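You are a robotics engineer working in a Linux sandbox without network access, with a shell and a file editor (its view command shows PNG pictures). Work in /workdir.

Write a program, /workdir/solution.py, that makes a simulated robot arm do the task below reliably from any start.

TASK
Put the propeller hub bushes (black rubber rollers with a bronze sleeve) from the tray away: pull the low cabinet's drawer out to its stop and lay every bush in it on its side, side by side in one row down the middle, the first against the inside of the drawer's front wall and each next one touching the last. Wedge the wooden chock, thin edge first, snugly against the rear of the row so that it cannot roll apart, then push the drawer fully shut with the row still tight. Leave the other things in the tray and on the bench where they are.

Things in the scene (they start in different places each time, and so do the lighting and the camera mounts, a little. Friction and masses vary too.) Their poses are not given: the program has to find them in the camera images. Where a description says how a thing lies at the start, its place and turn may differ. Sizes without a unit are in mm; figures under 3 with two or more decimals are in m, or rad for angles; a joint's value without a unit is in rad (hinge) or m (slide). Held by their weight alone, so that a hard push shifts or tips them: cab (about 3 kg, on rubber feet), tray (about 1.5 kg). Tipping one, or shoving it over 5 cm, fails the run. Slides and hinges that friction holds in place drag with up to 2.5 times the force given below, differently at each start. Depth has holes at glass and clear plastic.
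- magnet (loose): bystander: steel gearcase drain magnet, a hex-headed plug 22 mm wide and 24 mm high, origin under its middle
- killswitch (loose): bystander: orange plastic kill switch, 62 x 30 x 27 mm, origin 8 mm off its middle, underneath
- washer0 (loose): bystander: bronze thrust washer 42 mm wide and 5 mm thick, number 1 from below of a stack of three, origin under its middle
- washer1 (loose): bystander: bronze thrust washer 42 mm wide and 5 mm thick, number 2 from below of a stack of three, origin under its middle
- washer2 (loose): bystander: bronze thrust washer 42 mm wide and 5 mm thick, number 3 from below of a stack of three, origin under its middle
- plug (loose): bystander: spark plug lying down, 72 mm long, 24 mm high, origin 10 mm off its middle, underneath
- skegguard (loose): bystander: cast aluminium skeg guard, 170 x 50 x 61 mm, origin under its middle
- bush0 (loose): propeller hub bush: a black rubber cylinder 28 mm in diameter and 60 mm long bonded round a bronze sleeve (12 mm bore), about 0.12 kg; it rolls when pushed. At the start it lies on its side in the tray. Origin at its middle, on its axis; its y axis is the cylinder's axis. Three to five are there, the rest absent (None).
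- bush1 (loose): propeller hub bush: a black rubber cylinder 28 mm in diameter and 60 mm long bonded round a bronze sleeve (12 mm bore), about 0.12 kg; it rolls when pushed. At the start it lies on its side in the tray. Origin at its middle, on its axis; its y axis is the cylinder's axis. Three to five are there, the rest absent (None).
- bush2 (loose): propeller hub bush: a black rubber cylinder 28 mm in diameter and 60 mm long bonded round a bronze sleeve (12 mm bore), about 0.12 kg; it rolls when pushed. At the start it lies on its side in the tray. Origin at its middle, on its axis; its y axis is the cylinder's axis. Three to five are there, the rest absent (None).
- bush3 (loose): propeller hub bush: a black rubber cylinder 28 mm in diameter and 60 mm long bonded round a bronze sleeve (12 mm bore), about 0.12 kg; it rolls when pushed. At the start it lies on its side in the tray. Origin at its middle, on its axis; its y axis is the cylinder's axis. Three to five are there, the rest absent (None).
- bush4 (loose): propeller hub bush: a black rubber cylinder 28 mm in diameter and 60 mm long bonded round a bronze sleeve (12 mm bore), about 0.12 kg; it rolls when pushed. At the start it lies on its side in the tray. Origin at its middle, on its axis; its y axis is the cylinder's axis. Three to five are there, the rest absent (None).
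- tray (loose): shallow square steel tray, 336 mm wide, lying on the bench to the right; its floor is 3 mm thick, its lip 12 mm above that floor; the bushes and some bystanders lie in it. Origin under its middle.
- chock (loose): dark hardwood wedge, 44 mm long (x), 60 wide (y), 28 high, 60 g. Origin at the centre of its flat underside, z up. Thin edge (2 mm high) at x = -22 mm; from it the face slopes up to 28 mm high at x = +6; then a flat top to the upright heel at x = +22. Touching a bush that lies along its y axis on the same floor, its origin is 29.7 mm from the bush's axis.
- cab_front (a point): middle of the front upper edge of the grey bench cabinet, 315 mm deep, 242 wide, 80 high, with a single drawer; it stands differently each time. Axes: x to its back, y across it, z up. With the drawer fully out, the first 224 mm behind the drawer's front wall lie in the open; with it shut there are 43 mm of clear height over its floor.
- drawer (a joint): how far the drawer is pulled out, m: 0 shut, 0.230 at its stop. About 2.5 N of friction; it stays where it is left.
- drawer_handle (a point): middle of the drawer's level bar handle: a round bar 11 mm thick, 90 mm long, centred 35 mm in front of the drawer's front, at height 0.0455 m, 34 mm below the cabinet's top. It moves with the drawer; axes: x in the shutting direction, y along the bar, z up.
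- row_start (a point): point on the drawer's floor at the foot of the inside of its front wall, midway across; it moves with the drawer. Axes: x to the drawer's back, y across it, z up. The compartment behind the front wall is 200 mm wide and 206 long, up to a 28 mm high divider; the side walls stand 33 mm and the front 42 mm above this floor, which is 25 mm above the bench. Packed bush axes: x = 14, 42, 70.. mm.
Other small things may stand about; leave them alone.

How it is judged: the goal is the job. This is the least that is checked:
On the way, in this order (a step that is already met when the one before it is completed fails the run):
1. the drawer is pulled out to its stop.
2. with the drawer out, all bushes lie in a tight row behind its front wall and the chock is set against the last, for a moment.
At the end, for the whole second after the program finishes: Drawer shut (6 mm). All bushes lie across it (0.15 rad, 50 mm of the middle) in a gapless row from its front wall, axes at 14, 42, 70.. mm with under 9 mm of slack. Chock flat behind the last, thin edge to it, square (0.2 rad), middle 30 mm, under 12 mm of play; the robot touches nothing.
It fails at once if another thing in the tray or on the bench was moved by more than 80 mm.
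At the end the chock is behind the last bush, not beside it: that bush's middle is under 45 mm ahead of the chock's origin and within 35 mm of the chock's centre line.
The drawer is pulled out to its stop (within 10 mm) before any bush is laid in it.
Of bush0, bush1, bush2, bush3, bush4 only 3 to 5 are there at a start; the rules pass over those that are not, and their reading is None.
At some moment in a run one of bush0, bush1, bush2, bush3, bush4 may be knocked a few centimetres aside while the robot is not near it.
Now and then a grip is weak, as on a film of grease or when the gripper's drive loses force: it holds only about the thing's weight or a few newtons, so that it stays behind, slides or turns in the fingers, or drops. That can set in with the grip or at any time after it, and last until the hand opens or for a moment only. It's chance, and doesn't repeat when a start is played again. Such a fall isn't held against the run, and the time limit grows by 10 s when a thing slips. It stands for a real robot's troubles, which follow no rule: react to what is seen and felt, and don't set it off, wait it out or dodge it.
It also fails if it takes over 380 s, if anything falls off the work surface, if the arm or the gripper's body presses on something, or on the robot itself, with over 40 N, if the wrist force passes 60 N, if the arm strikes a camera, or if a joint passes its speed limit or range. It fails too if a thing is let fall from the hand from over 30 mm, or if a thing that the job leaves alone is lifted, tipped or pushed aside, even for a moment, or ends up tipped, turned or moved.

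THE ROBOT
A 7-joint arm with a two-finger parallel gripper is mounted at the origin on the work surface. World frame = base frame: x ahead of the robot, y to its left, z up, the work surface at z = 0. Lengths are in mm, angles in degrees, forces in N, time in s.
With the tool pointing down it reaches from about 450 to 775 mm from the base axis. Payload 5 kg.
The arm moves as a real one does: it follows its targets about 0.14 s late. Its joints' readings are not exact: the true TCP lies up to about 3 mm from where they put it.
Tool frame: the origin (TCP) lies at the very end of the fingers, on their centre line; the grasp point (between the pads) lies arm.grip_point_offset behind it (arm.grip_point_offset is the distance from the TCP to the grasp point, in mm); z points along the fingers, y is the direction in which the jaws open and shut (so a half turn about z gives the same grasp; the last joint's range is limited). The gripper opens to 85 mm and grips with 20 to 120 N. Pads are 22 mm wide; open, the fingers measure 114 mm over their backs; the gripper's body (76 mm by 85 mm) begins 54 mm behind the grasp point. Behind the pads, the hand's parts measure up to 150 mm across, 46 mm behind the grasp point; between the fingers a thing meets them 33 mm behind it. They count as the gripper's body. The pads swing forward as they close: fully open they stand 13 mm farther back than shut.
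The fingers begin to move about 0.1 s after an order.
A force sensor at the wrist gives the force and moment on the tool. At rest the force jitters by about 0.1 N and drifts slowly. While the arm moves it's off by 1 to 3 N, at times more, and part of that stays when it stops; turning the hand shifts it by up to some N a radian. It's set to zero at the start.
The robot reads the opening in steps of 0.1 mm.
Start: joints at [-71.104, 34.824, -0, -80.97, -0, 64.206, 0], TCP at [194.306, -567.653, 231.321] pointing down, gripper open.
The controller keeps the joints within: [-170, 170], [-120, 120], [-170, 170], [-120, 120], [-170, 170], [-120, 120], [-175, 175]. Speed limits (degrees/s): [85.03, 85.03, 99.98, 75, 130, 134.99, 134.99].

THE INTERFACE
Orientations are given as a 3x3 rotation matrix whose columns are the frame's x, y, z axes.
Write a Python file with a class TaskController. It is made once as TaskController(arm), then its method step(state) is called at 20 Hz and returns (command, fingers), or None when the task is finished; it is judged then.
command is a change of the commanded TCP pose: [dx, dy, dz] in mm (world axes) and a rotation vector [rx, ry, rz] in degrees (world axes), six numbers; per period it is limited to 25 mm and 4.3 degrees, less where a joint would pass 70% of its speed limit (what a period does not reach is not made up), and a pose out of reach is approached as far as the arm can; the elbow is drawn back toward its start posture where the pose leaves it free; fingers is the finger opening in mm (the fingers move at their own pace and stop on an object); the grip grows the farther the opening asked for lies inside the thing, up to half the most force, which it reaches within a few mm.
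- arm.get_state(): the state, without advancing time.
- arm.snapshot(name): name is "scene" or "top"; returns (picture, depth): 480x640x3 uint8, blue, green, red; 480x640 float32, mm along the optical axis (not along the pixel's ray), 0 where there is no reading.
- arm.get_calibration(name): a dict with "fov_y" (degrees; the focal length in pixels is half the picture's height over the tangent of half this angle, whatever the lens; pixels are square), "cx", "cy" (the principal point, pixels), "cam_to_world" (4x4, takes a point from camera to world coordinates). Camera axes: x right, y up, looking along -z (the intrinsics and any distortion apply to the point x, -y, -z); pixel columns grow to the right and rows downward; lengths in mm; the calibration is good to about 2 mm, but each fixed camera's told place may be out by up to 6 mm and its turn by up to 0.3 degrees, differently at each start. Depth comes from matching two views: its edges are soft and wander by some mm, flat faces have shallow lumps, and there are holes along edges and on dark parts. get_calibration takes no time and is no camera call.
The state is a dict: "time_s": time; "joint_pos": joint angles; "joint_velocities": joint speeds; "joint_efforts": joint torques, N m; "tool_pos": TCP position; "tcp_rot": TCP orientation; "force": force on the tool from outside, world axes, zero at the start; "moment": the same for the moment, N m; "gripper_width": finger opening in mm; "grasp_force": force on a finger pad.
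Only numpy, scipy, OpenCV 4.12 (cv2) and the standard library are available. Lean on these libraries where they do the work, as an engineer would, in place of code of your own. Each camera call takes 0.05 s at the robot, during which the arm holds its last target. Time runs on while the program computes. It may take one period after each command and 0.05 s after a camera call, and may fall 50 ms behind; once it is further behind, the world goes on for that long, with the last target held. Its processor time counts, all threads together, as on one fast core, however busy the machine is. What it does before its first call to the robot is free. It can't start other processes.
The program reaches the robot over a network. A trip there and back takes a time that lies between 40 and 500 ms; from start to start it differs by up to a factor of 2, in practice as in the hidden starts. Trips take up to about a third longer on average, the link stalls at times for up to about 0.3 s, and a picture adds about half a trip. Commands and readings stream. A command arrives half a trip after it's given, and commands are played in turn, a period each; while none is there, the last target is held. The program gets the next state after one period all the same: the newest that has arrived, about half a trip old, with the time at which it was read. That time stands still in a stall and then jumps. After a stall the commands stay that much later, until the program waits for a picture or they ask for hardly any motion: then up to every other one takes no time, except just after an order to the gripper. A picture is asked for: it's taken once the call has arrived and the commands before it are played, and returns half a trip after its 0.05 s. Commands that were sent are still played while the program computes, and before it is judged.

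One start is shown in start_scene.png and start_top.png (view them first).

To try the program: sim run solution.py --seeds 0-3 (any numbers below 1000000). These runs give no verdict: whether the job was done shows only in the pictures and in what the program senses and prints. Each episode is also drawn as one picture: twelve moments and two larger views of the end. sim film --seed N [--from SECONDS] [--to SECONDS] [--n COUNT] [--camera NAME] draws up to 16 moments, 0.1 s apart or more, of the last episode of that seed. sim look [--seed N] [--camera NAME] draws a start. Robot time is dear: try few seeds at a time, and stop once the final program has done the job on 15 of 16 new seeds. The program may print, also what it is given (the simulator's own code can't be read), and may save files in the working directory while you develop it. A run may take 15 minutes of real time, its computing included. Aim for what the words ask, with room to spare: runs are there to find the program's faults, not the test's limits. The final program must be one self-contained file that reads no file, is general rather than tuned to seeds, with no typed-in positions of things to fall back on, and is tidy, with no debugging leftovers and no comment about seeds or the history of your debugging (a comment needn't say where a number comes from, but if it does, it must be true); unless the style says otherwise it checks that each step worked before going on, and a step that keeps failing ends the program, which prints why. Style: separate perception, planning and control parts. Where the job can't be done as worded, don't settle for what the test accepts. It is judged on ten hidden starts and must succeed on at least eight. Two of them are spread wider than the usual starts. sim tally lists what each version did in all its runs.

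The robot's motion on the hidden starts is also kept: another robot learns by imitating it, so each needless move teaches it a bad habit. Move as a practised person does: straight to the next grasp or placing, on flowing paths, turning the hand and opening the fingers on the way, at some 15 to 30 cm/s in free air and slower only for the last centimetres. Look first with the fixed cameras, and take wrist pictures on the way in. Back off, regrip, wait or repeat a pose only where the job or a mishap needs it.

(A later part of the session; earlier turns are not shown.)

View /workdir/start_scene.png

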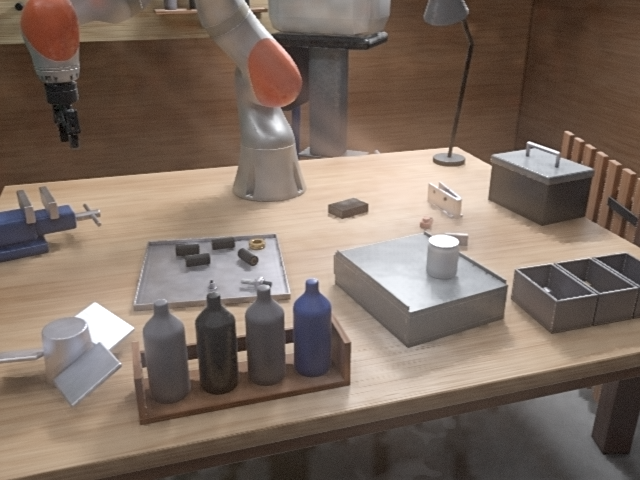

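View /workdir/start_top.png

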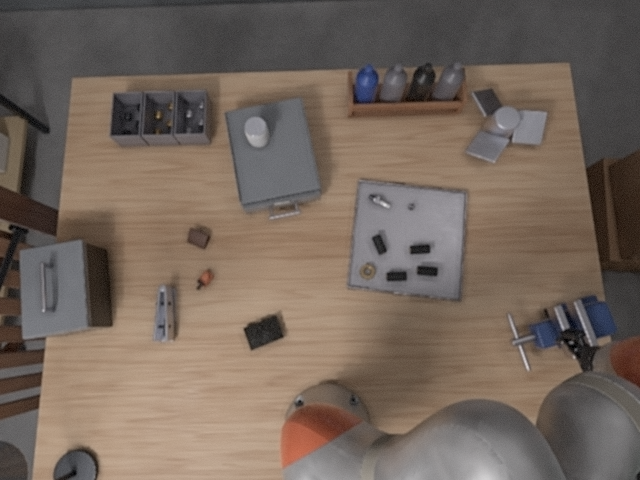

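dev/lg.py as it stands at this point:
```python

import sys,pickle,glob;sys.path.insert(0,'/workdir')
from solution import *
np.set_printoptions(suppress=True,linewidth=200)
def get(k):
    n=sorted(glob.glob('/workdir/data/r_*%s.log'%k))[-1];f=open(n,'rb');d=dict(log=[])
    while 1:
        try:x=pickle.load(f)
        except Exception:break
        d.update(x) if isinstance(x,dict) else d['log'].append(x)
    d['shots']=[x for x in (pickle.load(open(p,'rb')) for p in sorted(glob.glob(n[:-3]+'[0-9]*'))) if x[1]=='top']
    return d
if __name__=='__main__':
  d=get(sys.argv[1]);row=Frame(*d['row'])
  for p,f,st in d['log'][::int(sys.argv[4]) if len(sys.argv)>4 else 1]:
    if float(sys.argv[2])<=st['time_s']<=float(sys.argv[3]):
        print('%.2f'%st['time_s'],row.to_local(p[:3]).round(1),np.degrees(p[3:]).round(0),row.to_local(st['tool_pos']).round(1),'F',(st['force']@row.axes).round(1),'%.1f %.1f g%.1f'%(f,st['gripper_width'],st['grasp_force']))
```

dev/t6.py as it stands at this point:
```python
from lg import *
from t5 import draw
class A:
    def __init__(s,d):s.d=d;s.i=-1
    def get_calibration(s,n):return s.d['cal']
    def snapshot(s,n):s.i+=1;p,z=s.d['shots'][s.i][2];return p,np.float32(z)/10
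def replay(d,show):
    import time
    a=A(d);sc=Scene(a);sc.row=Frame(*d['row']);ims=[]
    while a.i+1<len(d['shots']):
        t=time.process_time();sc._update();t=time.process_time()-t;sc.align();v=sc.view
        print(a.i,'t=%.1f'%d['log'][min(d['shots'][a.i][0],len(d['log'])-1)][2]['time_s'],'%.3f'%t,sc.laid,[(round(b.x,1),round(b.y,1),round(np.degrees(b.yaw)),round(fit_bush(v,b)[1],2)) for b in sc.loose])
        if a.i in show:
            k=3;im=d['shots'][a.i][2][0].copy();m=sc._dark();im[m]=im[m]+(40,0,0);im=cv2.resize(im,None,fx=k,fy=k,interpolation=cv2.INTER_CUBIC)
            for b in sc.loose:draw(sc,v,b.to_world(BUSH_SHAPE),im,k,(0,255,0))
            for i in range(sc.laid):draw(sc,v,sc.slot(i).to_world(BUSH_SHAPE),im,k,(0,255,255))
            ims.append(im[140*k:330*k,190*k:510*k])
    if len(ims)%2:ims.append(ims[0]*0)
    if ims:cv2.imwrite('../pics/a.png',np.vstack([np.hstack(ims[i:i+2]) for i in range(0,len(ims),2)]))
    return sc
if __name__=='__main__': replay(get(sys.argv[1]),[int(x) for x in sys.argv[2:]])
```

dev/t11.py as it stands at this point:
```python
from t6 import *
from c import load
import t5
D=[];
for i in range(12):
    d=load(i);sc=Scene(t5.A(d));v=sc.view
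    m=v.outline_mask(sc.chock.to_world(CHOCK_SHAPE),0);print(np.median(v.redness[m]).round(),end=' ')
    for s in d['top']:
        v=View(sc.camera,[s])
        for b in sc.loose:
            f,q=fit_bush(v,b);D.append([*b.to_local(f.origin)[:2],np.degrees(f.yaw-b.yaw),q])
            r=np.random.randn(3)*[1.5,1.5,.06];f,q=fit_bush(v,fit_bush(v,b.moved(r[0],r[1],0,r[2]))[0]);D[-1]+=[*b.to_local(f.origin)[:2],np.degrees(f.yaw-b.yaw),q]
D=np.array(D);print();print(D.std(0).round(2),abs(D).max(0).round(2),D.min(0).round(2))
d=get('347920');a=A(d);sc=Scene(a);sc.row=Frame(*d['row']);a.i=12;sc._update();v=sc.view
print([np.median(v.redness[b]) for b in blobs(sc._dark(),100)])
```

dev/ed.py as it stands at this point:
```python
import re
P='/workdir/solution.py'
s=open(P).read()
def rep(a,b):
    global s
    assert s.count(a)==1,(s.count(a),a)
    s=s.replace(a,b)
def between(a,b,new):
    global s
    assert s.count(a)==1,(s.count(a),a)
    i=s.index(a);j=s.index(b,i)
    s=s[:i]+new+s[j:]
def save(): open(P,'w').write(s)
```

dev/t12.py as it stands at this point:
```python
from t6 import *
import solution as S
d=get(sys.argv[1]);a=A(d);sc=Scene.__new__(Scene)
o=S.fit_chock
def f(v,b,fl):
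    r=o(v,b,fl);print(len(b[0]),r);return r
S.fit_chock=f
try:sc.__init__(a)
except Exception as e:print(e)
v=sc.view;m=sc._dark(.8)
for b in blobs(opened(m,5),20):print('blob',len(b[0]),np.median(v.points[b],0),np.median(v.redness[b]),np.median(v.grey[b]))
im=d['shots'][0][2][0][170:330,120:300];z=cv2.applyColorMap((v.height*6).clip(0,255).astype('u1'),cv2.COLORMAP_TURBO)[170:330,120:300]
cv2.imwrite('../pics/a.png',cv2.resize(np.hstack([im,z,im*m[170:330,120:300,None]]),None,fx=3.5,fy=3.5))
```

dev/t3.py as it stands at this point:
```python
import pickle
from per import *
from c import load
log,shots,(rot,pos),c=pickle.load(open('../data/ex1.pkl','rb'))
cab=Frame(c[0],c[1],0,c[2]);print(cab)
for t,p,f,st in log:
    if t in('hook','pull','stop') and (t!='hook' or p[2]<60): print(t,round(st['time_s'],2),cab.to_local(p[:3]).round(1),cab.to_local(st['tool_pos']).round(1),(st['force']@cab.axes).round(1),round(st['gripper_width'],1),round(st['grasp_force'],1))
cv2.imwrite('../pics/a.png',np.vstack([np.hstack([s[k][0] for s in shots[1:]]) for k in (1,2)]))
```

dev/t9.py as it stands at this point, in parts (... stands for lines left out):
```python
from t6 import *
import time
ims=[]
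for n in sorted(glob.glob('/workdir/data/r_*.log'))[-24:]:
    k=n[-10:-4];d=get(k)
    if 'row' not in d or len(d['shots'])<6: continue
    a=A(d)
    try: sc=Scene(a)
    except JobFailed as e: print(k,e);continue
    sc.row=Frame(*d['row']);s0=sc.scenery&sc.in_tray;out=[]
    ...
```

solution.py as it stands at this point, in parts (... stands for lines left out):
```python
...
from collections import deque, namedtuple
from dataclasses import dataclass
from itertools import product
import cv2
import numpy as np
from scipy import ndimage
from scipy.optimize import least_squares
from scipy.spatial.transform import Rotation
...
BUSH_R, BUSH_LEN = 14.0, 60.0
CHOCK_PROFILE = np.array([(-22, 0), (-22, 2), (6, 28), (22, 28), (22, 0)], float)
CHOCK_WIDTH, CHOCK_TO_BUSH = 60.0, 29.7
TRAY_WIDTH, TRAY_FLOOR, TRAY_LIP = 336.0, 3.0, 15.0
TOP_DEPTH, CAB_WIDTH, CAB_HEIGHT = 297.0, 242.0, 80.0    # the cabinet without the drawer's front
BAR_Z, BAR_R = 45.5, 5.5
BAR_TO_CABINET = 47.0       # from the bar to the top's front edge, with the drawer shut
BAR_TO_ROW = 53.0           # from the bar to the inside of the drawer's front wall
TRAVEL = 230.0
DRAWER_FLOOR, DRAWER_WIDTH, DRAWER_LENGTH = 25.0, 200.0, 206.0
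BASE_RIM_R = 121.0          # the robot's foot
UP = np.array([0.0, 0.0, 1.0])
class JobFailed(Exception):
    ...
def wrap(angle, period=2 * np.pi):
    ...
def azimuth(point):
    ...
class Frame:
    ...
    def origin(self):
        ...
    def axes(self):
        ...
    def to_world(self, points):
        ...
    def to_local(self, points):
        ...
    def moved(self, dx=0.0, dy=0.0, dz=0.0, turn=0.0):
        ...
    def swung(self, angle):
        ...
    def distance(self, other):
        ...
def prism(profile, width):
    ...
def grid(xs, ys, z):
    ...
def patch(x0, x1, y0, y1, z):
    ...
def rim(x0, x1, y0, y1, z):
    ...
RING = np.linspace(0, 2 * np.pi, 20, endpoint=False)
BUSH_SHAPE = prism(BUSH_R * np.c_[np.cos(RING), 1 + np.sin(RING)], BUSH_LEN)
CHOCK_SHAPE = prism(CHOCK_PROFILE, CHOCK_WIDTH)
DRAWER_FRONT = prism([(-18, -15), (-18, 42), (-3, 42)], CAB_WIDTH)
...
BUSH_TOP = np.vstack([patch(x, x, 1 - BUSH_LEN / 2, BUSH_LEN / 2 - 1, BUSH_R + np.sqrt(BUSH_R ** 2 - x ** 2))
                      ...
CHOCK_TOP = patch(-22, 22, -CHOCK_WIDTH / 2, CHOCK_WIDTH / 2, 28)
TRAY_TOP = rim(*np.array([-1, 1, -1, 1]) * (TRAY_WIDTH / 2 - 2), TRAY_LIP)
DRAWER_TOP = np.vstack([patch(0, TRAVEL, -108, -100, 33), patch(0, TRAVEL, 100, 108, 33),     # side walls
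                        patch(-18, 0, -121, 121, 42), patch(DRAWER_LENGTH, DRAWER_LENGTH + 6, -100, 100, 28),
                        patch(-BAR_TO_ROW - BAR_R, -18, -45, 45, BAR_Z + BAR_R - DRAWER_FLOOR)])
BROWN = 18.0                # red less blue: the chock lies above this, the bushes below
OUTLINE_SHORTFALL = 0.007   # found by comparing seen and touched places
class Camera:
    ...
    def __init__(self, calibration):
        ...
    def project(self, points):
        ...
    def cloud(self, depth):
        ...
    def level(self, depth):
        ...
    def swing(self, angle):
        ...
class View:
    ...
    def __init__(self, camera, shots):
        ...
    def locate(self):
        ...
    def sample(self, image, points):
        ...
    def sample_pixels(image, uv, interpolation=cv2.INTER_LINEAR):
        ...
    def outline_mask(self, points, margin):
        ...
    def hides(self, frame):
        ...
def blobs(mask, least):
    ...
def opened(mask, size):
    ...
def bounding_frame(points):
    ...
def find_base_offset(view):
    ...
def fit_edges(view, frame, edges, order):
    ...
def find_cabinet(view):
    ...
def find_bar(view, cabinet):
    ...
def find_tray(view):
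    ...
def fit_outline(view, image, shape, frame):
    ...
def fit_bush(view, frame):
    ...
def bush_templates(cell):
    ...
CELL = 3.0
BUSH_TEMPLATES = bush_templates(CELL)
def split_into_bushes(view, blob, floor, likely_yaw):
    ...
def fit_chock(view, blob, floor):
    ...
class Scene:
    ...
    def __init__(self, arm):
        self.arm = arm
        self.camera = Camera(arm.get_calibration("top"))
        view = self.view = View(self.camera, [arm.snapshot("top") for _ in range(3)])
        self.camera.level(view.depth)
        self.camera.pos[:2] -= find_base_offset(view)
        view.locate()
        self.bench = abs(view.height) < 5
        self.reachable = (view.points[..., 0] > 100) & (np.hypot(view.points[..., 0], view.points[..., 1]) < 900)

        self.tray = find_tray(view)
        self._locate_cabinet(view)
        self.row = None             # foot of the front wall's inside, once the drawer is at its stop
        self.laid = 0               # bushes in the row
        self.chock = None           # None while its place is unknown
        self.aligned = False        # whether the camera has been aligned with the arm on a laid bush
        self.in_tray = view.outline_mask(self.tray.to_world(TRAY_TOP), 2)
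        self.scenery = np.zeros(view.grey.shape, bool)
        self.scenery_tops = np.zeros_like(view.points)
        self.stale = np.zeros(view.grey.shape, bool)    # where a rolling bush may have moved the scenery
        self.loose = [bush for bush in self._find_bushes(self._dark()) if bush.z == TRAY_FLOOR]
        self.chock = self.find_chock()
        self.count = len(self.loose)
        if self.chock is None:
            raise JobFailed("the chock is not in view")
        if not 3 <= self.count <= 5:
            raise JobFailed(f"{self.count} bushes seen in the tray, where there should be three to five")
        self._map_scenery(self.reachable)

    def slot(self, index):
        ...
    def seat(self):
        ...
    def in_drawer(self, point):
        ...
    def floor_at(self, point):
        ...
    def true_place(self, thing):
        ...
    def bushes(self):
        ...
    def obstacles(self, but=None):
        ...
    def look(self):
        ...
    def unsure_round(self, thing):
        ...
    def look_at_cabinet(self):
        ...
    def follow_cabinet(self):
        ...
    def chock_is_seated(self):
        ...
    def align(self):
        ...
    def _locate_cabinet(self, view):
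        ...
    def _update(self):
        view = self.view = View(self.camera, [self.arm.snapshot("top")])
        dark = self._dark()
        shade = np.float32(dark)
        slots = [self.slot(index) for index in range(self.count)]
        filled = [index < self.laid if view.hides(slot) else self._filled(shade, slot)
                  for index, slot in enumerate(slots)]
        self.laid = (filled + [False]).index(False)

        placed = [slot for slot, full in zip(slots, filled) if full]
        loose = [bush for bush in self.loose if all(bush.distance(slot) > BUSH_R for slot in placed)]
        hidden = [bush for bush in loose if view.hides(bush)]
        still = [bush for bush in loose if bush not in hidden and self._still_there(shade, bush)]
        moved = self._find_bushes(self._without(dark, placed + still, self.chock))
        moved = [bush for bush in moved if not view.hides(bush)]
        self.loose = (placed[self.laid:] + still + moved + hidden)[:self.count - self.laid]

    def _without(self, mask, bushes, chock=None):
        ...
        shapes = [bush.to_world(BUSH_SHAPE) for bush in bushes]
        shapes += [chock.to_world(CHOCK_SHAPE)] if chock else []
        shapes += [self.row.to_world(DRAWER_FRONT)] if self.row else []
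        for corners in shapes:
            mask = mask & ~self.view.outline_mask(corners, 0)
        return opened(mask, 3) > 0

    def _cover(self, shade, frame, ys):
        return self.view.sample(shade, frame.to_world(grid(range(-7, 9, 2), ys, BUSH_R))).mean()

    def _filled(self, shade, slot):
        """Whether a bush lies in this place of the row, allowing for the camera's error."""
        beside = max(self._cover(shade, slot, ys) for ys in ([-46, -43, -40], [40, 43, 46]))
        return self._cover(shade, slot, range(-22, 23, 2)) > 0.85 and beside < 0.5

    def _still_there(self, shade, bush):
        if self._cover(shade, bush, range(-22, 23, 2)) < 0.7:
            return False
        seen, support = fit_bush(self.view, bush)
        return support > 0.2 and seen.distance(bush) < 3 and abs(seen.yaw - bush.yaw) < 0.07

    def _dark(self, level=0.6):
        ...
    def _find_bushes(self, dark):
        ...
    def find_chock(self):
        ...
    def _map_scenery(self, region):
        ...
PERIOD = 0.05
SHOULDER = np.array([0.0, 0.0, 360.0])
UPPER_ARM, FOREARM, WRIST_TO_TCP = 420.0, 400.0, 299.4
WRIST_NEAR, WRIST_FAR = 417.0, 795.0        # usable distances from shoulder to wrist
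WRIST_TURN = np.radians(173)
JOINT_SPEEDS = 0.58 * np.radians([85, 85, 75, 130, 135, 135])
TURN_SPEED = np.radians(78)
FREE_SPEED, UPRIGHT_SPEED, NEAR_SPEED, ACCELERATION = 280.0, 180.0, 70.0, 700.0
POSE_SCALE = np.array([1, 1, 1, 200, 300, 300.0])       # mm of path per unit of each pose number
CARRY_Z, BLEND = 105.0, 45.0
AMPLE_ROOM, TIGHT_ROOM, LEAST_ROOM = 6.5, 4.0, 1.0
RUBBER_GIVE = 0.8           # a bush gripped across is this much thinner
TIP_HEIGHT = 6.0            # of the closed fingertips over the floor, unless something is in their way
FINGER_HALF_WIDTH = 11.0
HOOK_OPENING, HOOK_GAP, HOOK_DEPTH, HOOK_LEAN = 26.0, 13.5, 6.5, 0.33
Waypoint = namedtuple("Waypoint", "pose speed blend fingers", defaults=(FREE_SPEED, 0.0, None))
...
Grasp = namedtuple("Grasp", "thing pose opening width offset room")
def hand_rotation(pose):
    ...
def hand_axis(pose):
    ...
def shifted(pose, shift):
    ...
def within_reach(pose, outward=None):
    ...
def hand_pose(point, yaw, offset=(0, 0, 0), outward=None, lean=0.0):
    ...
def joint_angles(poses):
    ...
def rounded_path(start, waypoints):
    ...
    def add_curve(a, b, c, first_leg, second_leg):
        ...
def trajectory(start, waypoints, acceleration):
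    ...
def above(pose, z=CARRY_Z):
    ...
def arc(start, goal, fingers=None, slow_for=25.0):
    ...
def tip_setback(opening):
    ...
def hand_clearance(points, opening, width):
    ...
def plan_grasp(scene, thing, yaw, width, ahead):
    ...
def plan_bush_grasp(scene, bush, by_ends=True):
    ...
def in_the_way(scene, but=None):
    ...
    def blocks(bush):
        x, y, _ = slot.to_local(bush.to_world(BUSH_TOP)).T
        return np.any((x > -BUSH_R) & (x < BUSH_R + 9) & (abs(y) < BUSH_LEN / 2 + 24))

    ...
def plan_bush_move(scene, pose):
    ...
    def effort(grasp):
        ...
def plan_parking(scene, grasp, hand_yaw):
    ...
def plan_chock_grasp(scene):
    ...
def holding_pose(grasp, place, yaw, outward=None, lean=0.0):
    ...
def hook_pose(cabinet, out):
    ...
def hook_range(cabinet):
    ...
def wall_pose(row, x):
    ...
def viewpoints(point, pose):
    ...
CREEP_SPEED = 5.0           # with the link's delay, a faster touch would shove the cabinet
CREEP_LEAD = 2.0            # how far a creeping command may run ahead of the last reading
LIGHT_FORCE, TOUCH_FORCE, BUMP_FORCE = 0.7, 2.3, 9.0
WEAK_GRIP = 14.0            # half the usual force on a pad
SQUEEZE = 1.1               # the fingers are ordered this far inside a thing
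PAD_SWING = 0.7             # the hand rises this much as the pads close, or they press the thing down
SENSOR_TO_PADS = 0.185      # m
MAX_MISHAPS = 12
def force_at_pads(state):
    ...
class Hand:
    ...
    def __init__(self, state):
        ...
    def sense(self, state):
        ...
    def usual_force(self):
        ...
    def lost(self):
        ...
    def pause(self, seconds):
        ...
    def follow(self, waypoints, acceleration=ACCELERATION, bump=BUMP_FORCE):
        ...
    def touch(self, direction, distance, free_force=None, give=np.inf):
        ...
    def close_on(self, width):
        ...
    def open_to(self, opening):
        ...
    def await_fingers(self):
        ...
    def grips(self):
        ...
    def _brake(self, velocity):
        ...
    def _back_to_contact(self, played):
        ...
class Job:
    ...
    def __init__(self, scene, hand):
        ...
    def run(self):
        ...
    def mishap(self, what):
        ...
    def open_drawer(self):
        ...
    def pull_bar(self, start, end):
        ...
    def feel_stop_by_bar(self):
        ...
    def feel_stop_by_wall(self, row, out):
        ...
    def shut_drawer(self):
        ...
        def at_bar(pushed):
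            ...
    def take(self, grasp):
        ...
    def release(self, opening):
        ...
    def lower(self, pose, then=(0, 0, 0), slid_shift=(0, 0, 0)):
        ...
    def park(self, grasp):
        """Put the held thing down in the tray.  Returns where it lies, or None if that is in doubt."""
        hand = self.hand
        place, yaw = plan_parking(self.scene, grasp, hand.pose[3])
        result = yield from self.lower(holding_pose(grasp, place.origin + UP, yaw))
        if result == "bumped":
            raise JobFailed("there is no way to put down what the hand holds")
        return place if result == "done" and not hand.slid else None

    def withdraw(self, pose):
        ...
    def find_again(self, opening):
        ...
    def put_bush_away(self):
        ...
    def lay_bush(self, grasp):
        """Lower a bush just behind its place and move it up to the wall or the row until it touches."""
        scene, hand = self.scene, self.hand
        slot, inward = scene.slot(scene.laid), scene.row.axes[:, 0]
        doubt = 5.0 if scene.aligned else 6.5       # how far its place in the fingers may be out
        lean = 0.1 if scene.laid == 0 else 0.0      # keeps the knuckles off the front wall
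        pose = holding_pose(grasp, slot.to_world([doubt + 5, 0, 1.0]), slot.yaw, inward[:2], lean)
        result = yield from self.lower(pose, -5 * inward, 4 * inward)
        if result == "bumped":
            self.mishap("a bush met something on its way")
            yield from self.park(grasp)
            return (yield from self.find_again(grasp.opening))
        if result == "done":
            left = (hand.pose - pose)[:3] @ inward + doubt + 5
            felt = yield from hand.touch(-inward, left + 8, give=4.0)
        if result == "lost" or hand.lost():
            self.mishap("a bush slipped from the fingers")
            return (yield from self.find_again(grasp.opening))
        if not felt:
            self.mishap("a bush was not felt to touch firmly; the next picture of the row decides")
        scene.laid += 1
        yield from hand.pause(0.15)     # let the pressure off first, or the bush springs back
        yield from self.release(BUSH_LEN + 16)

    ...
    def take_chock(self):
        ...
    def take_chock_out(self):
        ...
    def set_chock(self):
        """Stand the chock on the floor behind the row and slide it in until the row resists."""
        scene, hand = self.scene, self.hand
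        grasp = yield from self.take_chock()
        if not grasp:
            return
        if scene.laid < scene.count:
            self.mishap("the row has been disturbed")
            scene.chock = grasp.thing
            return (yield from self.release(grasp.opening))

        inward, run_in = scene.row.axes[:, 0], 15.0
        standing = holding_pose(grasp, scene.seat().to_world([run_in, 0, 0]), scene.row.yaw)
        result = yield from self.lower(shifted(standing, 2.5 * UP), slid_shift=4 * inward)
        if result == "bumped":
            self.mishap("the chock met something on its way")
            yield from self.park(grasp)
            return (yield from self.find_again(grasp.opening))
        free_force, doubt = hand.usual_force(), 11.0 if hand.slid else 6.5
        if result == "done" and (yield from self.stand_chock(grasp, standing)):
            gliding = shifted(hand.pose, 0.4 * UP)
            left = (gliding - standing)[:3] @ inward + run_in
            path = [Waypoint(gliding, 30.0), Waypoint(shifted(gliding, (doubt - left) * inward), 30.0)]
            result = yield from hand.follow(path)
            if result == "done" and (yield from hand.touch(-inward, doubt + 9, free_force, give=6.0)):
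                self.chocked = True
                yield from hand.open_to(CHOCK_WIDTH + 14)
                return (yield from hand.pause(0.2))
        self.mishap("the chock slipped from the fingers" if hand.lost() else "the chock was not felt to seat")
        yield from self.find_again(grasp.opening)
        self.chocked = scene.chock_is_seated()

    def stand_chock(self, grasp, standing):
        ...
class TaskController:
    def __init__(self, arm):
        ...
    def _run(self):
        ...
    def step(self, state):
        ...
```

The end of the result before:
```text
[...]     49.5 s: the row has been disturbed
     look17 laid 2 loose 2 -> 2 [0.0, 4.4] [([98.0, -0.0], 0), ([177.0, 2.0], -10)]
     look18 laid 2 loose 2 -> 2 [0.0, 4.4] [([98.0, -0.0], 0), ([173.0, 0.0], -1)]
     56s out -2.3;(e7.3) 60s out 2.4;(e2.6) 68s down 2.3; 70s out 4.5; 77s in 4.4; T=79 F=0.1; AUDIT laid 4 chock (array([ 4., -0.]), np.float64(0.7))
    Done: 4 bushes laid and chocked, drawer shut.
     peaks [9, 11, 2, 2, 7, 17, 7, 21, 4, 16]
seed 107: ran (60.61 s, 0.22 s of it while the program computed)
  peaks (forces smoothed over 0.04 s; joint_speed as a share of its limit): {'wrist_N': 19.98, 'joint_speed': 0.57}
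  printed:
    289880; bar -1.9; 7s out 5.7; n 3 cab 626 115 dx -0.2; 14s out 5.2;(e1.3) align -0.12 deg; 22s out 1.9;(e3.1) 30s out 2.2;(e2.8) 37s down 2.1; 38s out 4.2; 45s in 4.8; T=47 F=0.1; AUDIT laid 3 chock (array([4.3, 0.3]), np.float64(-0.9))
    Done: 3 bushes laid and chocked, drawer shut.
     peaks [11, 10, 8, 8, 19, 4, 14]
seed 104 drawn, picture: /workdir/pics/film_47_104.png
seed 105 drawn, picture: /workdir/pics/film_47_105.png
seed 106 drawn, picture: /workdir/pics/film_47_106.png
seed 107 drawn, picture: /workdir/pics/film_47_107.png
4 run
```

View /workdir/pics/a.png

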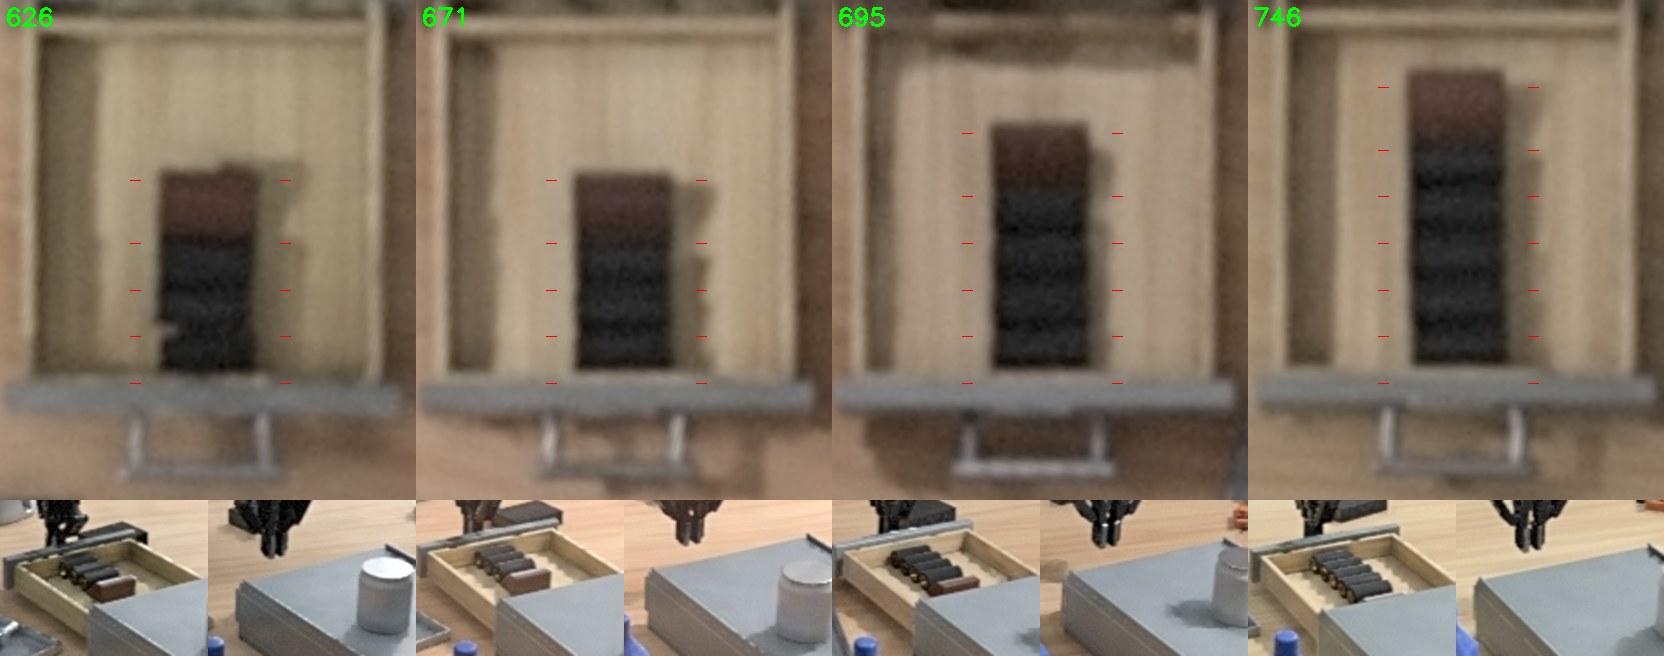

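```bash
cd /workdir/dev; python3 lg.py 265179 30 32.2 2 | cut -c1-130; echo; python3 lg.py 265179 36.8 38.2 2 | cut -c1-130;  python3 t6.py 265179 7 9 11 13 | tail -22 | cut -c1-60 | head -3; python3 lg.py 270066 55 57.5 2 | cut -c1-130
```

View /workdir/pics/a.png

```text
30.02 [75.5  0.   2.5] [7. 0. 0.] [77.2 -0.   2.6] F [1.4 0.5 1.8] 58.9 59.4 g28.3
30.12 [75.  -0.   2.5] [7. 0. 0.] [76.8 -0.   2.6] F [1.3 0.7 1.6] 58.9 59.4 g28.3
30.23 [74.5 -0.   2.5] [7. 0. 0.] [76.3 -0.   2.6] F [1.3 0.5 1.7] 58.9 59.4 g28.3
30.32 [74.  -0.   2.5] [7. 0. 0.] [75.8 -0.   2.6] F [1.1 0.9 1.6] 58.9 59.4 g28.3
30.43 [73.8 -0.   2.5] [7. 0. 0.] [75.3 -0.   2.6] F [1.5 0.7 1.7] 58.9 59.4 g28.3
30.52 [73.8 -0.   2.5] [7. 0. 0.] [74.8 -0.   2.6] F [2.1 0.9 1.4] 58.9 59.4 g28.3
30.62 [74.5 -0.   2.5] [7. 0. 0.] [74.5 -0.   2.7] F [4.3 0.6 0.3] 58.9 59.4 g28.2
30.73 [74.5 -0.   2.5] [7. 0. 0.] [74.4 -0.   2.7] F [ 5.6  0.3 -0.3] 58.9 59.4 g28.1
30.82 [74.5 -0.   2.5] [7. 0. 0.] [74.4 -0.1  2.7] F [ 5.3  0.3 -0.6] 76.0 59.4 g28.1
31.19 [74.5  0.   6. ] [7. 0. 0.] [74.5 -0.   2.5] F [-0.4  0.9  0. ] 76.0 76.0 g0.0
31.29 [74.5 -0.  16.5] [7. 0. 0.] [74.5 -0.   2.5] F [-0.2  0.7  0.1] 76.0 76.0 g0.0
31.39 [74.5  0.  33.4] [7. 0. 0.] [74.5  0.1  3. ] F [-0.4  0.9 -0.9] 76.0 76.0 g0.0
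31.49 [74.2 -1.6 51.2] [8. 0. 0.] [74.4  0.   6.8] F [ 0.2  0.7 -1.7] 76.0 76.0 g0.0
31.59 [72.9 -8.7 67.5] [9. 0. 0.] [74.4  0.  15.8] F [-0.3  0.3 -1.3] 76.0 76.0 g0.0
31.69 [ 69.8 -24.9  78.2] [11.  0.  0.] [74.5 -0.1 30.3] F [ 0.8  1.4 -0.6] 76.0 76.0 g0.0
31.79 [ 65.1 -49.8  80. ] [15.  0.  0.] [74.3 -1.9 47.1] F [-0.4  2.2  0.5] 76.0 76.0 g0.0
31.89 [ 59.9 -77.3  80. ] [20.  0.  0.] [73.1 -8.6 62.8] F [0.1 2.9 0.1] 76.0 76.0 g0.0
31.99 [  54.7 -104.8   80. ] [24.  0.  0.] [ 70.5 -23.1  73.8] F [0.3 3.1 1.5] 76.0 76.0 g0.0
32.09 [  49.5 -132.3   80. ] [28.  0.  0.] [ 66.4 -45.3  78.3] F [-0.2  0.   1.8] 76.0 76.0 g0.0
32.19 [  44.2 -159.8   80. ] [33.  0.  0.] [ 61.5 -71.3  79.5] F [-0.8  0.6  0.7] 76.0 76.0 g0.0

36.85 [108.9  -4.   59.4] [8. 0. 0.] [ 92.  -68.2  80. ] F [-0.8  0.4  0.1] 58.9 59.4 g28.3
36.95 [109.9  -0.4  43.1] [7. 0. 0.] [ 99.  -42.4  79.1] F [ 1.   2.4 -0.7] 58.9 59.4 g28.3
37.05 [110.    0.   32.6] [7. 0. 0.] [104.6 -21.6  73.4] F [-0.7  3.   0.6] 58.9 59.4 g28.3
37.15 [110.    0.   25.7] [7. 0. 0.] [108.   -8.5  61.4] F [ 1.   2.5 -0.2] 58.9 59.4 g28.3
37.25 [110.    0.   18.7] [7. 0. 0.] [109.3  -2.6  47.3] F [-1.   1.1 -2.9] 58.9 59.4 g28.3
37.35 [110.    0.   11.9] [7. 0. 0.] [109.7  -0.8  36.1] F [-0.3  1.4 -1.7] 58.9 59.4 g28.3
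37.45 [110.    0.    7.6] [7. 0. 0.] [109.9  -0.2  27.8] F [-1.3  0.7 -1.4] 58.9 59.4 g28.3
37.55 [109.9   0.    3.7] [7. 0. 0.] [109.9  -0.1  20.5] F [-0.2  0.9 -1.8] 58.9 59.4 g28.3
37.65 [110.   0.  16.] [7. 0. 0.] [111.   -0.   14.7] F [ 6.3  0.9 11.6] 58.9 59.4 g29.8
37.75 [110.    0.   22.2] [7. 0. 0.] [110.9  -0.    9.6] F [ 5.7  0.4 11.8] 58.9 59.4 g29.7
37.85 [110.    0.   22.2] [7. 0. 0.] [110.3  -0.    8. ] F [2.2 0.3 2.5] 58.9 59.4 g29.0
37.95 [110.    0.   22.2] [7. 0. 0.] [110.6  -0.   15.1] F [ 6.3  1.1 14.2] 58.9 59.4 g29.8
38.05 [110.    0.   22.2] [7. 0. 0.] [110.3  -0.   20.1] F [-0.5  0.8 -1. ] 58.9 59.4 g28.3
38.15 [110.    0.   22.2] [7. 0. 0.] [110.    0.   21.6] F [-0.3  0.7 -1.3] 58.9 59.4 g28.3
4 t=11.9 0.066 0 [(np.float64(566.8), np.float64(-378.1), 77
5 t=16.1 0.031 0 [(np.float64(566.8), np.float64(-378.1), 77
6 t=18.8 0.026 1 [(np.float64(565.3), np.float64(-380.4), 77
55.08 [82.   0.  11.7] [11.  0.  0.] [82.3  0.  37.3] F [-1.1 -0.7 -2.6] 58.9 59.4 g26.8
55.17 [82.   0.   7.5] [11.  0.  0.] [82.   0.  28.8] F [-1.7 -0.6 -1.8] 58.9 59.4 g26.8
55.27 [81.8  0.   3.6] [11.  0.  0.] [82.   0.  21.4] F [-1.1 -0.4 -3. ] 58.9 59.4 g26.8
55.38 [79.3 -0.   2.5] [11.  0.  0.] [81.9  0.  14.7] F [-1.4 -1.1 -1.4] 58.9 59.4 g26.8
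55.48 [77.   0.   2.5] [11.  0.  0.] [81.9  0.   9.6] F [-0.9 -0.6 -1.4] 58.9 59.4 g26.8
55.58 [77.   0.   2.5] [11.  0.  0.] [81.6  0.   5.5] F [-1.1 -0.8 -1.7] 58.9 59.4 g26.8
55.67 [77.   0.   2.5] [11.  0.  0.] [79.9  0.   3.4] F [-0.1 -1.  -0.7] 58.9 59.4 g26.9
55.77 [79.3 -0.   2.5] [11.  0.  0.] [79.1 -0.   3.1] F [11.  -1.6  2.6] 58.9 59.4 g27.2
55.88 [79.3 -0.   2.5] [11.  0.  0.] [79.  -0.   3.1] F [14.8 -1.7  2.5] 76.0 59.4 g27.2
55.98 [79.3  0.   3.3] [11.  0.  0.] [79.1 -0.   3.1] F [ 9.6 -1.7  2.8] 76.0 59.4 g27.2
56.36 [79.3 -0.  10. ] [11.  0.  0.] [79.2  0.   2.5] F [-1.4 -0.8  0.2] 76.0 76.0 g0.0
56.46 [79.3 -0.  23.4] [11.  0.  0.] [79.3  0.   2.5] F [-1.3 -0.9 -0.1] 76.0 76.0 g0.0
56.56 [79.5  0.  40.9] [11.  0.  0.] [79.2  0.   3.5] F [-1.6 -0.6 -0.4] 76.0 76.0 g0.0
56.66 [83.4  0.  58. ] [11.  0.  0.] [79.1  0.   8.5] F [-1.3 -1.  -1.4] 76.0 76.0 g0.0
56.76 [94.2  0.  71.9] [11.  0.  0.] [79.2 -0.  19.3] F [-1.5 -0.6 -1.6] 76.0 76.0 g0.0
56.86 [113.8   0.1  79.3] [11.  0.  0.] [79.7 -0.  34.6] F [-1.6 -1.4 -1.2] 76.0 76.0 g0.0
56.96 [134.3   0.2  80. ] [11.  0.  0.] [82.9 -0.  51. ] F [-2.5 -0.9  1.1] 76.0 76.0 g0.0
57.06 [154.2   0.2  76.6] [10.  0.  0.] [91.8 -0.  65.4] F [-3.7 -1.4  2.2] 76.0 76.0 g0.0
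57.16 [169.5   0.3  65.3] [10.  0.  0.] [107.7   0.   74.7] F [-2.6 -1.7  1. ] 76.0 76.0 g0.0
57.26 [176.4   0.3  49.3] [10.  0.  0.] [126.8   0.1  78.4] F [-0.4 -0.5  1.9] 76.0 76.0 g0.0
57.36 [177.8   0.3  33.8] [10.  0.  0.] [146.4   0.2  76.7] F [-0.8  0.7  1.6] 76.0 76.0 g0.0
57.46 [177.8   0.3  24.7] [10.  0.  0.] [162.6   0.2  68.5] F [-0.8 -1.4  2.2] 76.0 76.0 g0.0
```

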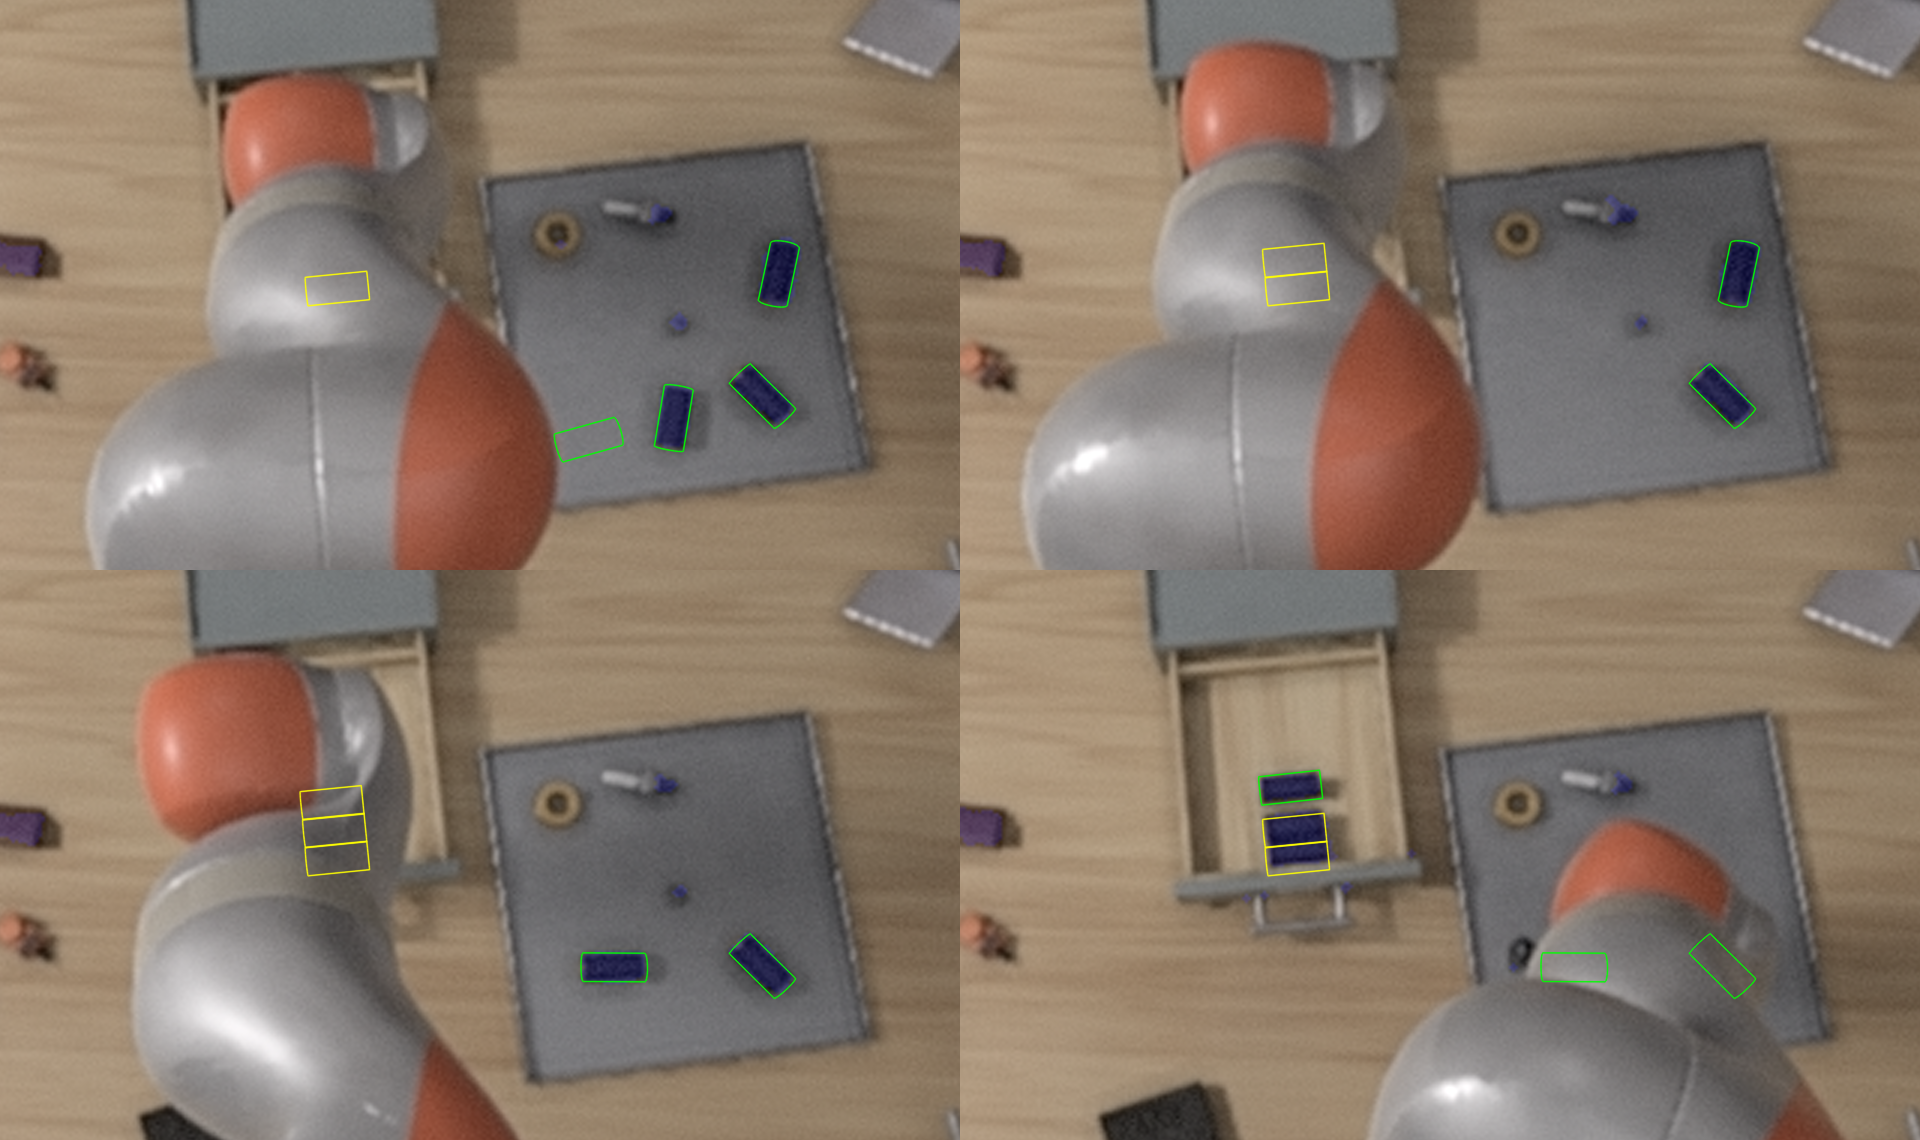

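```bash
cd /workdir/dev; cat > t11.py <<'EOF'
from t6 import *
ims=[]
for k,idx in (('265179',(6,8,10,13)),('270066',(6,8,11,13))):
    d=get(k);a=A(d);sc=Scene(a);sc.row=row=Frame(*d['row'])
    while a.i+1<len(d['shots']):
        sc._update();sc.align()
        if a.i in idx:
            v=sc.view;im=v.sample(d['shots'][a.i][2][0],row.to_world(grid(np.arange(150,-30,-.4),np.arange(60,-60,-.4),14)))
            for x in range(0,140,28): cv2.line(im,(30,int((150-x)/.4)),(60,int((150-x)/.4)),(0,0,255))
            cv2.putText(im,'%d laid %d'%(a.i,sc.laid),(5,20),0,.7,(0,255,0),2);ims.append(im)
cv2.imwrite('../pics/a.png',np.vstack([np.hstack(ims[:4]),np.hstack(ims[4:])]))
EOF
python3 t11.py
```

View /workdir/pics/a.png

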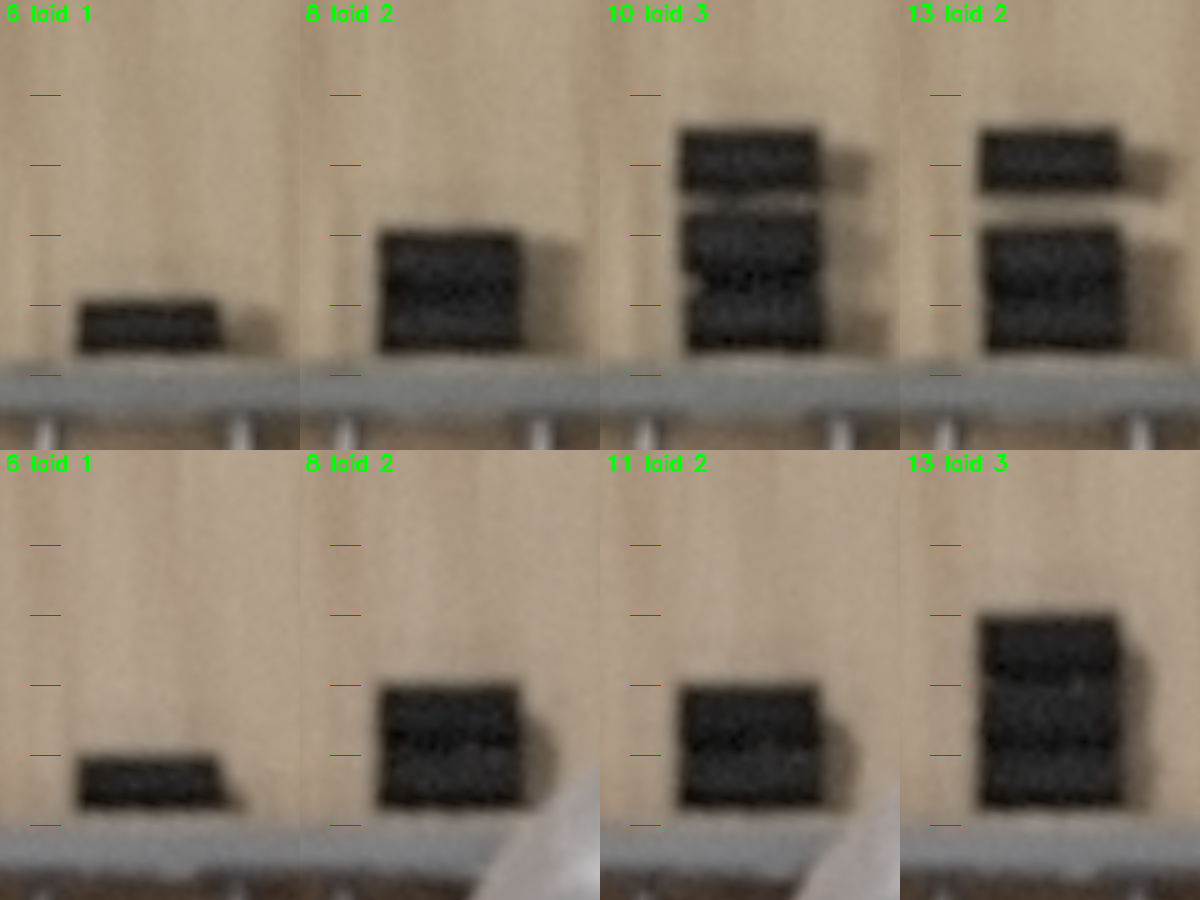

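```bash
cd /workdir/dev; cp ../solution.py sol_v11.py; cat > e25.py <<'EOF'
from ed import *
rep('''        self.chock = None           # None while''','''        self.slack = 0.0            # how much longer the row is than a tight one
        self.chock = None           # None while''')
rep('''        self.laid = (filled + [False]).index(False)
''','''        self.laid = (filled + [False]).index(False)
        if not view.hides(self.slot(self.laid - 0.5)):
            self.slack = self._measure_slack() if self.laid else 0.0
''')
between('''    def _cover(self''','''    def _still_there''','''    def _cover(self, shade, frame, xs, ys):
        return self.view.sample(shade, frame.to_world(grid(xs, ys, BUSH_R))).mean()

    def _filled(self, shade, slot):
        """Whether a bush lies in this place of the row, allowing for slack and for what the front wall hides."""
        xs = range(-3, 8, 2)
        beside = max(self._cover(shade, slot, xs, ys) for ys in ([-46, -43, -40], [40, 43, 46]))
        return self._cover(shade, slot, xs, range(-22, 23, 2)) > 0.8 and beside < 0.5

    def _measure_slack(self):
        """How far behind its place the row's rear edge lies, on the worse side."""
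        xs = np.arange(-12, 26, 0.5)
        strips = self.row.to_world(grid(2 * BUSH_R * self.laid + xs, [-20, -16, -12, 12, 16, 20], BUSH_R))
        profiles = np.sqrt(self.view.sample(self.view.blue, strips).reshape(-1, 2, 3).mean(2))
        rise = profiles[12:] - profiles[:-12]
        return xs[6:-6][rise.argmax(0)][rise.max(0) > 1].max(initial=0.0)

''')
rep("self._cover(shade, bush, range(-22, 23, 2))","self._cover(shade, bush, range(-7, 8, 2), range(-22, 23, 2))")
rep("(x < BUSH_R + 9) &","(x < BUSH_R + 12 + scene.slack) &")
rep('''        """Lower a bush just behind its place and move it up to the wall or the row until it touches."""''','''        """Lower a bush just behind the row and move it up, taking out any slack, until it is stopped."""''')
rep('''        doubt = 5.0 if scene.aligned else 6.5       # how far its place in the fingers may be out
''','''        doubt, glide = 6.0, 5.0 + scene.slack       # its place in the fingers may be out by `doubt`
''')
rep("slot.to_world([doubt + 5, 0, 1.0])","slot.to_world([doubt + glide, 0, 1.0])")
between('''        result = yield from self.lower(pose, -5 * inward''','''        if result == "bumped":''','''        result = yield from self.lower(pose, -glide * inward, 4 * inward)
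''')
rep('''            left = (hand.pose - pose)[:3] @ inward + doubt + 5
            felt = yield from hand.touch(-inward, left + 8, give=4.0)''','''            left = (hand.pose - pose)[:3] @ inward + doubt + glide
            felt = yield from hand.touch(-inward, left + 8, give=max(left - doubt, 0) + 5)''')
rep("        scene.laid += 1\n","        scene.laid, scene.slack = scene.laid + 1, 0.0\n")
rep('''        inward, run_in = scene.row.axes[:, 0], 15.0
''','''        inward = scene.row.axes[:, 0]
        room = DRAWER_LENGTH - 5 - scene.row.to_local(scene.seat().to_world(CHOCK_SHAPE))[:, 0].max()
        run_in = min(15 + scene.slack, room)
''')
rep("11.0 if hand.slid else 6.5","11.0 if hand.slid else 7.0")
save()
EOF
python3 e25.py; cat > t12.py <<'EOF'
from t6 import *
for n in sorted(glob.glob('/workdir/data/r_*.log'),key=__import__('os').path.getmtime)[-20:]:
    k=n[-10:-4];d=get(k)
    if 'row' not in d or len(d['shots'])<6: continue
    a=A(d)
    try: sc=Scene(a)
    except Exception as e: print(k,e);continue
    sc.row=Frame(*d['row']);out=[]
    while a.i+1<len(d['shots']):
        sc._update();sc.align()
        if not sc.view.hides(sc.slot(sc.laid-.5)): out.append('%d:%d/%.1f'%(a.i,sc.laid,sc.slack))
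    print(k,' '.join(out))
EOF
python3 t12.py; sed -n '/def lay_bush/,/# ---- the chock/p' ../solution.py
```

```text
645065 4:0/0.0 6:1/0.0 8:2/0.0 10:3/0.0 13:4/0.0 15:5/0.0
846212 4:0/0.0 6:1/1.5 7:1/1.5 9:2/0.5 11:3/1.0 13:4/1.5 14:0/0.0 15:0/0.0 16:4/0.0 17:4/0.0
846140 4:0/0.0 6:0/0.0 7:0/0.0 10:1/0.0 11:1/0.0 13:2/0.0 15:3/0.0 16:0/0.0 17:0/0.0 18:3/0.0 19:3/0.0
846033 4:0/0.0 6:1/0.0 9:1/0.0 11:2/0.0 13:3/0.0 14:0/0.0 15:0/0.0 16:3/0.0 17:3/0.0
846282 4:0/0.0 6:1/0.5 8:0/0.0 9:0/0.0 12:0/0.0 13:0/0.0 14:0/0.0 16:0/0.0 17:0/0.0 18:0/0.0 19:0/0.0 23:1/0.0 24:1/0.0 26:2/2.0 28:3/1.0 30:4/1.0 31:0/0.0 32:0/0.0 33:4/7.0 34:4/6.0
866605 4:0/0.0 5:0/0.0 6:0/0.0 7:0/0.0 9:1/2.0 11:2/1.0 13:1/1.0 14:1/1.0 15:1/1.5 17:1/15.0 19:1/1.5 22:2/1.0 24:3/1.5 26:4/2.0
210532 4:0/0.0 6:1/0.0 8:2/0.0 10:2/0.0 11:2/0.0 12:2/0.0 14:2/0.0 15:2/0.0 17:3/0.0 19:4/0.0 20:0/0.0 21:0/0.0 22:4/0.0 23:4/0.0
409487 4:0/0.0 6:1/0.0 7:1/0.0 8:1/0.0 9:1/0.0 11:2/0.0 13:3/0.0 14:3/0.0 15:3/0.0 17:4/0.0 18:4/0.0 19:4/0.0
409568 4:0/0.0 6:1/0.0 7:1/0.0 8:1/0.0 9:1/0.0 10:1/0.0 12:1/0.0 14:2/0.0 17:3/0.0 18:3/0.0 19:3/0.0 20:3/0.0 21:3/0.0 22:3/0.0 23:3/0.0
802068 4:0/0.0 6:0/0.0 8:0/0.0 10:0/0.0 11:0/0.0 12:0/0.0 13:0/0.0 14:0/0.0 15:0/0.0 16:0/0.0 17:3/0.0 18:3/0.0
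802123 4:0/0.0 6:1/0.0 8:2/0.0 10:3/0.0 13:4/0.0 15:5/0.0 16:0/0.0 17:0/0.0 18:5/0.0 19:5/0.0
802003 4:0/0.0 6:1/0.5 9:1/0.5 13:1/0.0 15:2/0.0 17:3/1.0 19:4/1.0 23:4/1.0 25:5/0.0 26:0/0.0 27:0/0.0 28:5/0.0 29:5/21.5
240891 4:0/0.0 6:0/0.0 7:0/0.0 11:2/1.5 13:3/2.5 14:3/0.0 15:3/0.0 16:3/6.0
243954 4:0/0.0 6:1/0.0 8:2/0.0 11:3/0.5 13:4/0.5 14:4/0.0 15:4/0.0
249800 5:0/0.0 7:1/10.0 9:2/2.5 11:3/2.0 13:4/0.5 15:5/3.0 16:5/0.0 17:5/0.0
237095 4:0/0.0 6:1/1.0 8:0/0.0 9:0/0.0 10:0/0.0 12:0/0.0 15:1/0.0 17:2/0.5 19:3/0.5 21:4/0.5 22:4/0.0 23:4/0.0
289880 4:0/0.0 6:1/0.0 8:2/0.0 10:3/0.0 11:3/5.5 12:3/7.0
279716 4:0/0.0 6:1/0.0 8:2/0.0 10:3/0.0 11:3/0.0 12:3/0.0
270066 4:0/0.0 6:1/0.0 8:2/0.5 9:2/0.0 10:2/0.5 11:2/0.0 13:3/0.0 15:2/0.0 16:2/0.0 17:2/0.0 18:2/0.0 19:2/0.0 24:4/0.0 25:4/0.0 26:4/0.0
265179 4:0/0.0 6:1/1.5 8:2/1.0 10:3/15.0 13:2/3.5 14:2/3.5 15:2/3.5 18:3/3.0 20:4/2.5 22:5/2.0 23:5/0.0 24:5/0.0 25:5/0.0
    def lay_bush(self, grasp):
        """Lower a bush just behind the row and move it up, taking out any slack, until it is stopped."""
        scene, hand = self.scene, self.hand
        slot, inward = scene.slot(scene.laid), scene.row.axes[:, 0]
        doubt, glide = 6.0, 5.0 + scene.slack       # its place in the fingers may be out by `doubt`
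        lean = 0.1 if scene.laid == 0 else 0.0      # keeps the knuckles off the front wall
        pose = holding_pose(grasp, slot.to_world([doubt + glide, 0, 1.0]), slot.yaw, inward[:2], lean)
        result = yield from self.lower(pose, -glide * inward, 4 * inward)
        if result == "bumped":
            self.mishap("a bush met something on its way")
            yield from self.park(grasp)
            return (yield from self.find_again(grasp.opening))
        if result == "done":
            left = (hand.pose - pose)[:3] @ inward + doubt + glide
            felt = yield from hand.touch(-inward, left + 8, give=max(left - doubt, 0) + 5)
        if result == "lost" or hand.lost():
            self.mishap("a bush slipped from the fingers")
            return (yield from self.find_again(grasp.opening))
        if not felt:
            self.mishap("a bush was not felt to touch firmly; the next picture of the row decides")
        scene.laid, scene.slack = scene.laid + 1, 0.0
        yield from hand.pause(0.15)     # let the pressure off first, or the bush springs back
        yield from self.release(BUSH_LEN + 16)

    # ---- the chock ----
```

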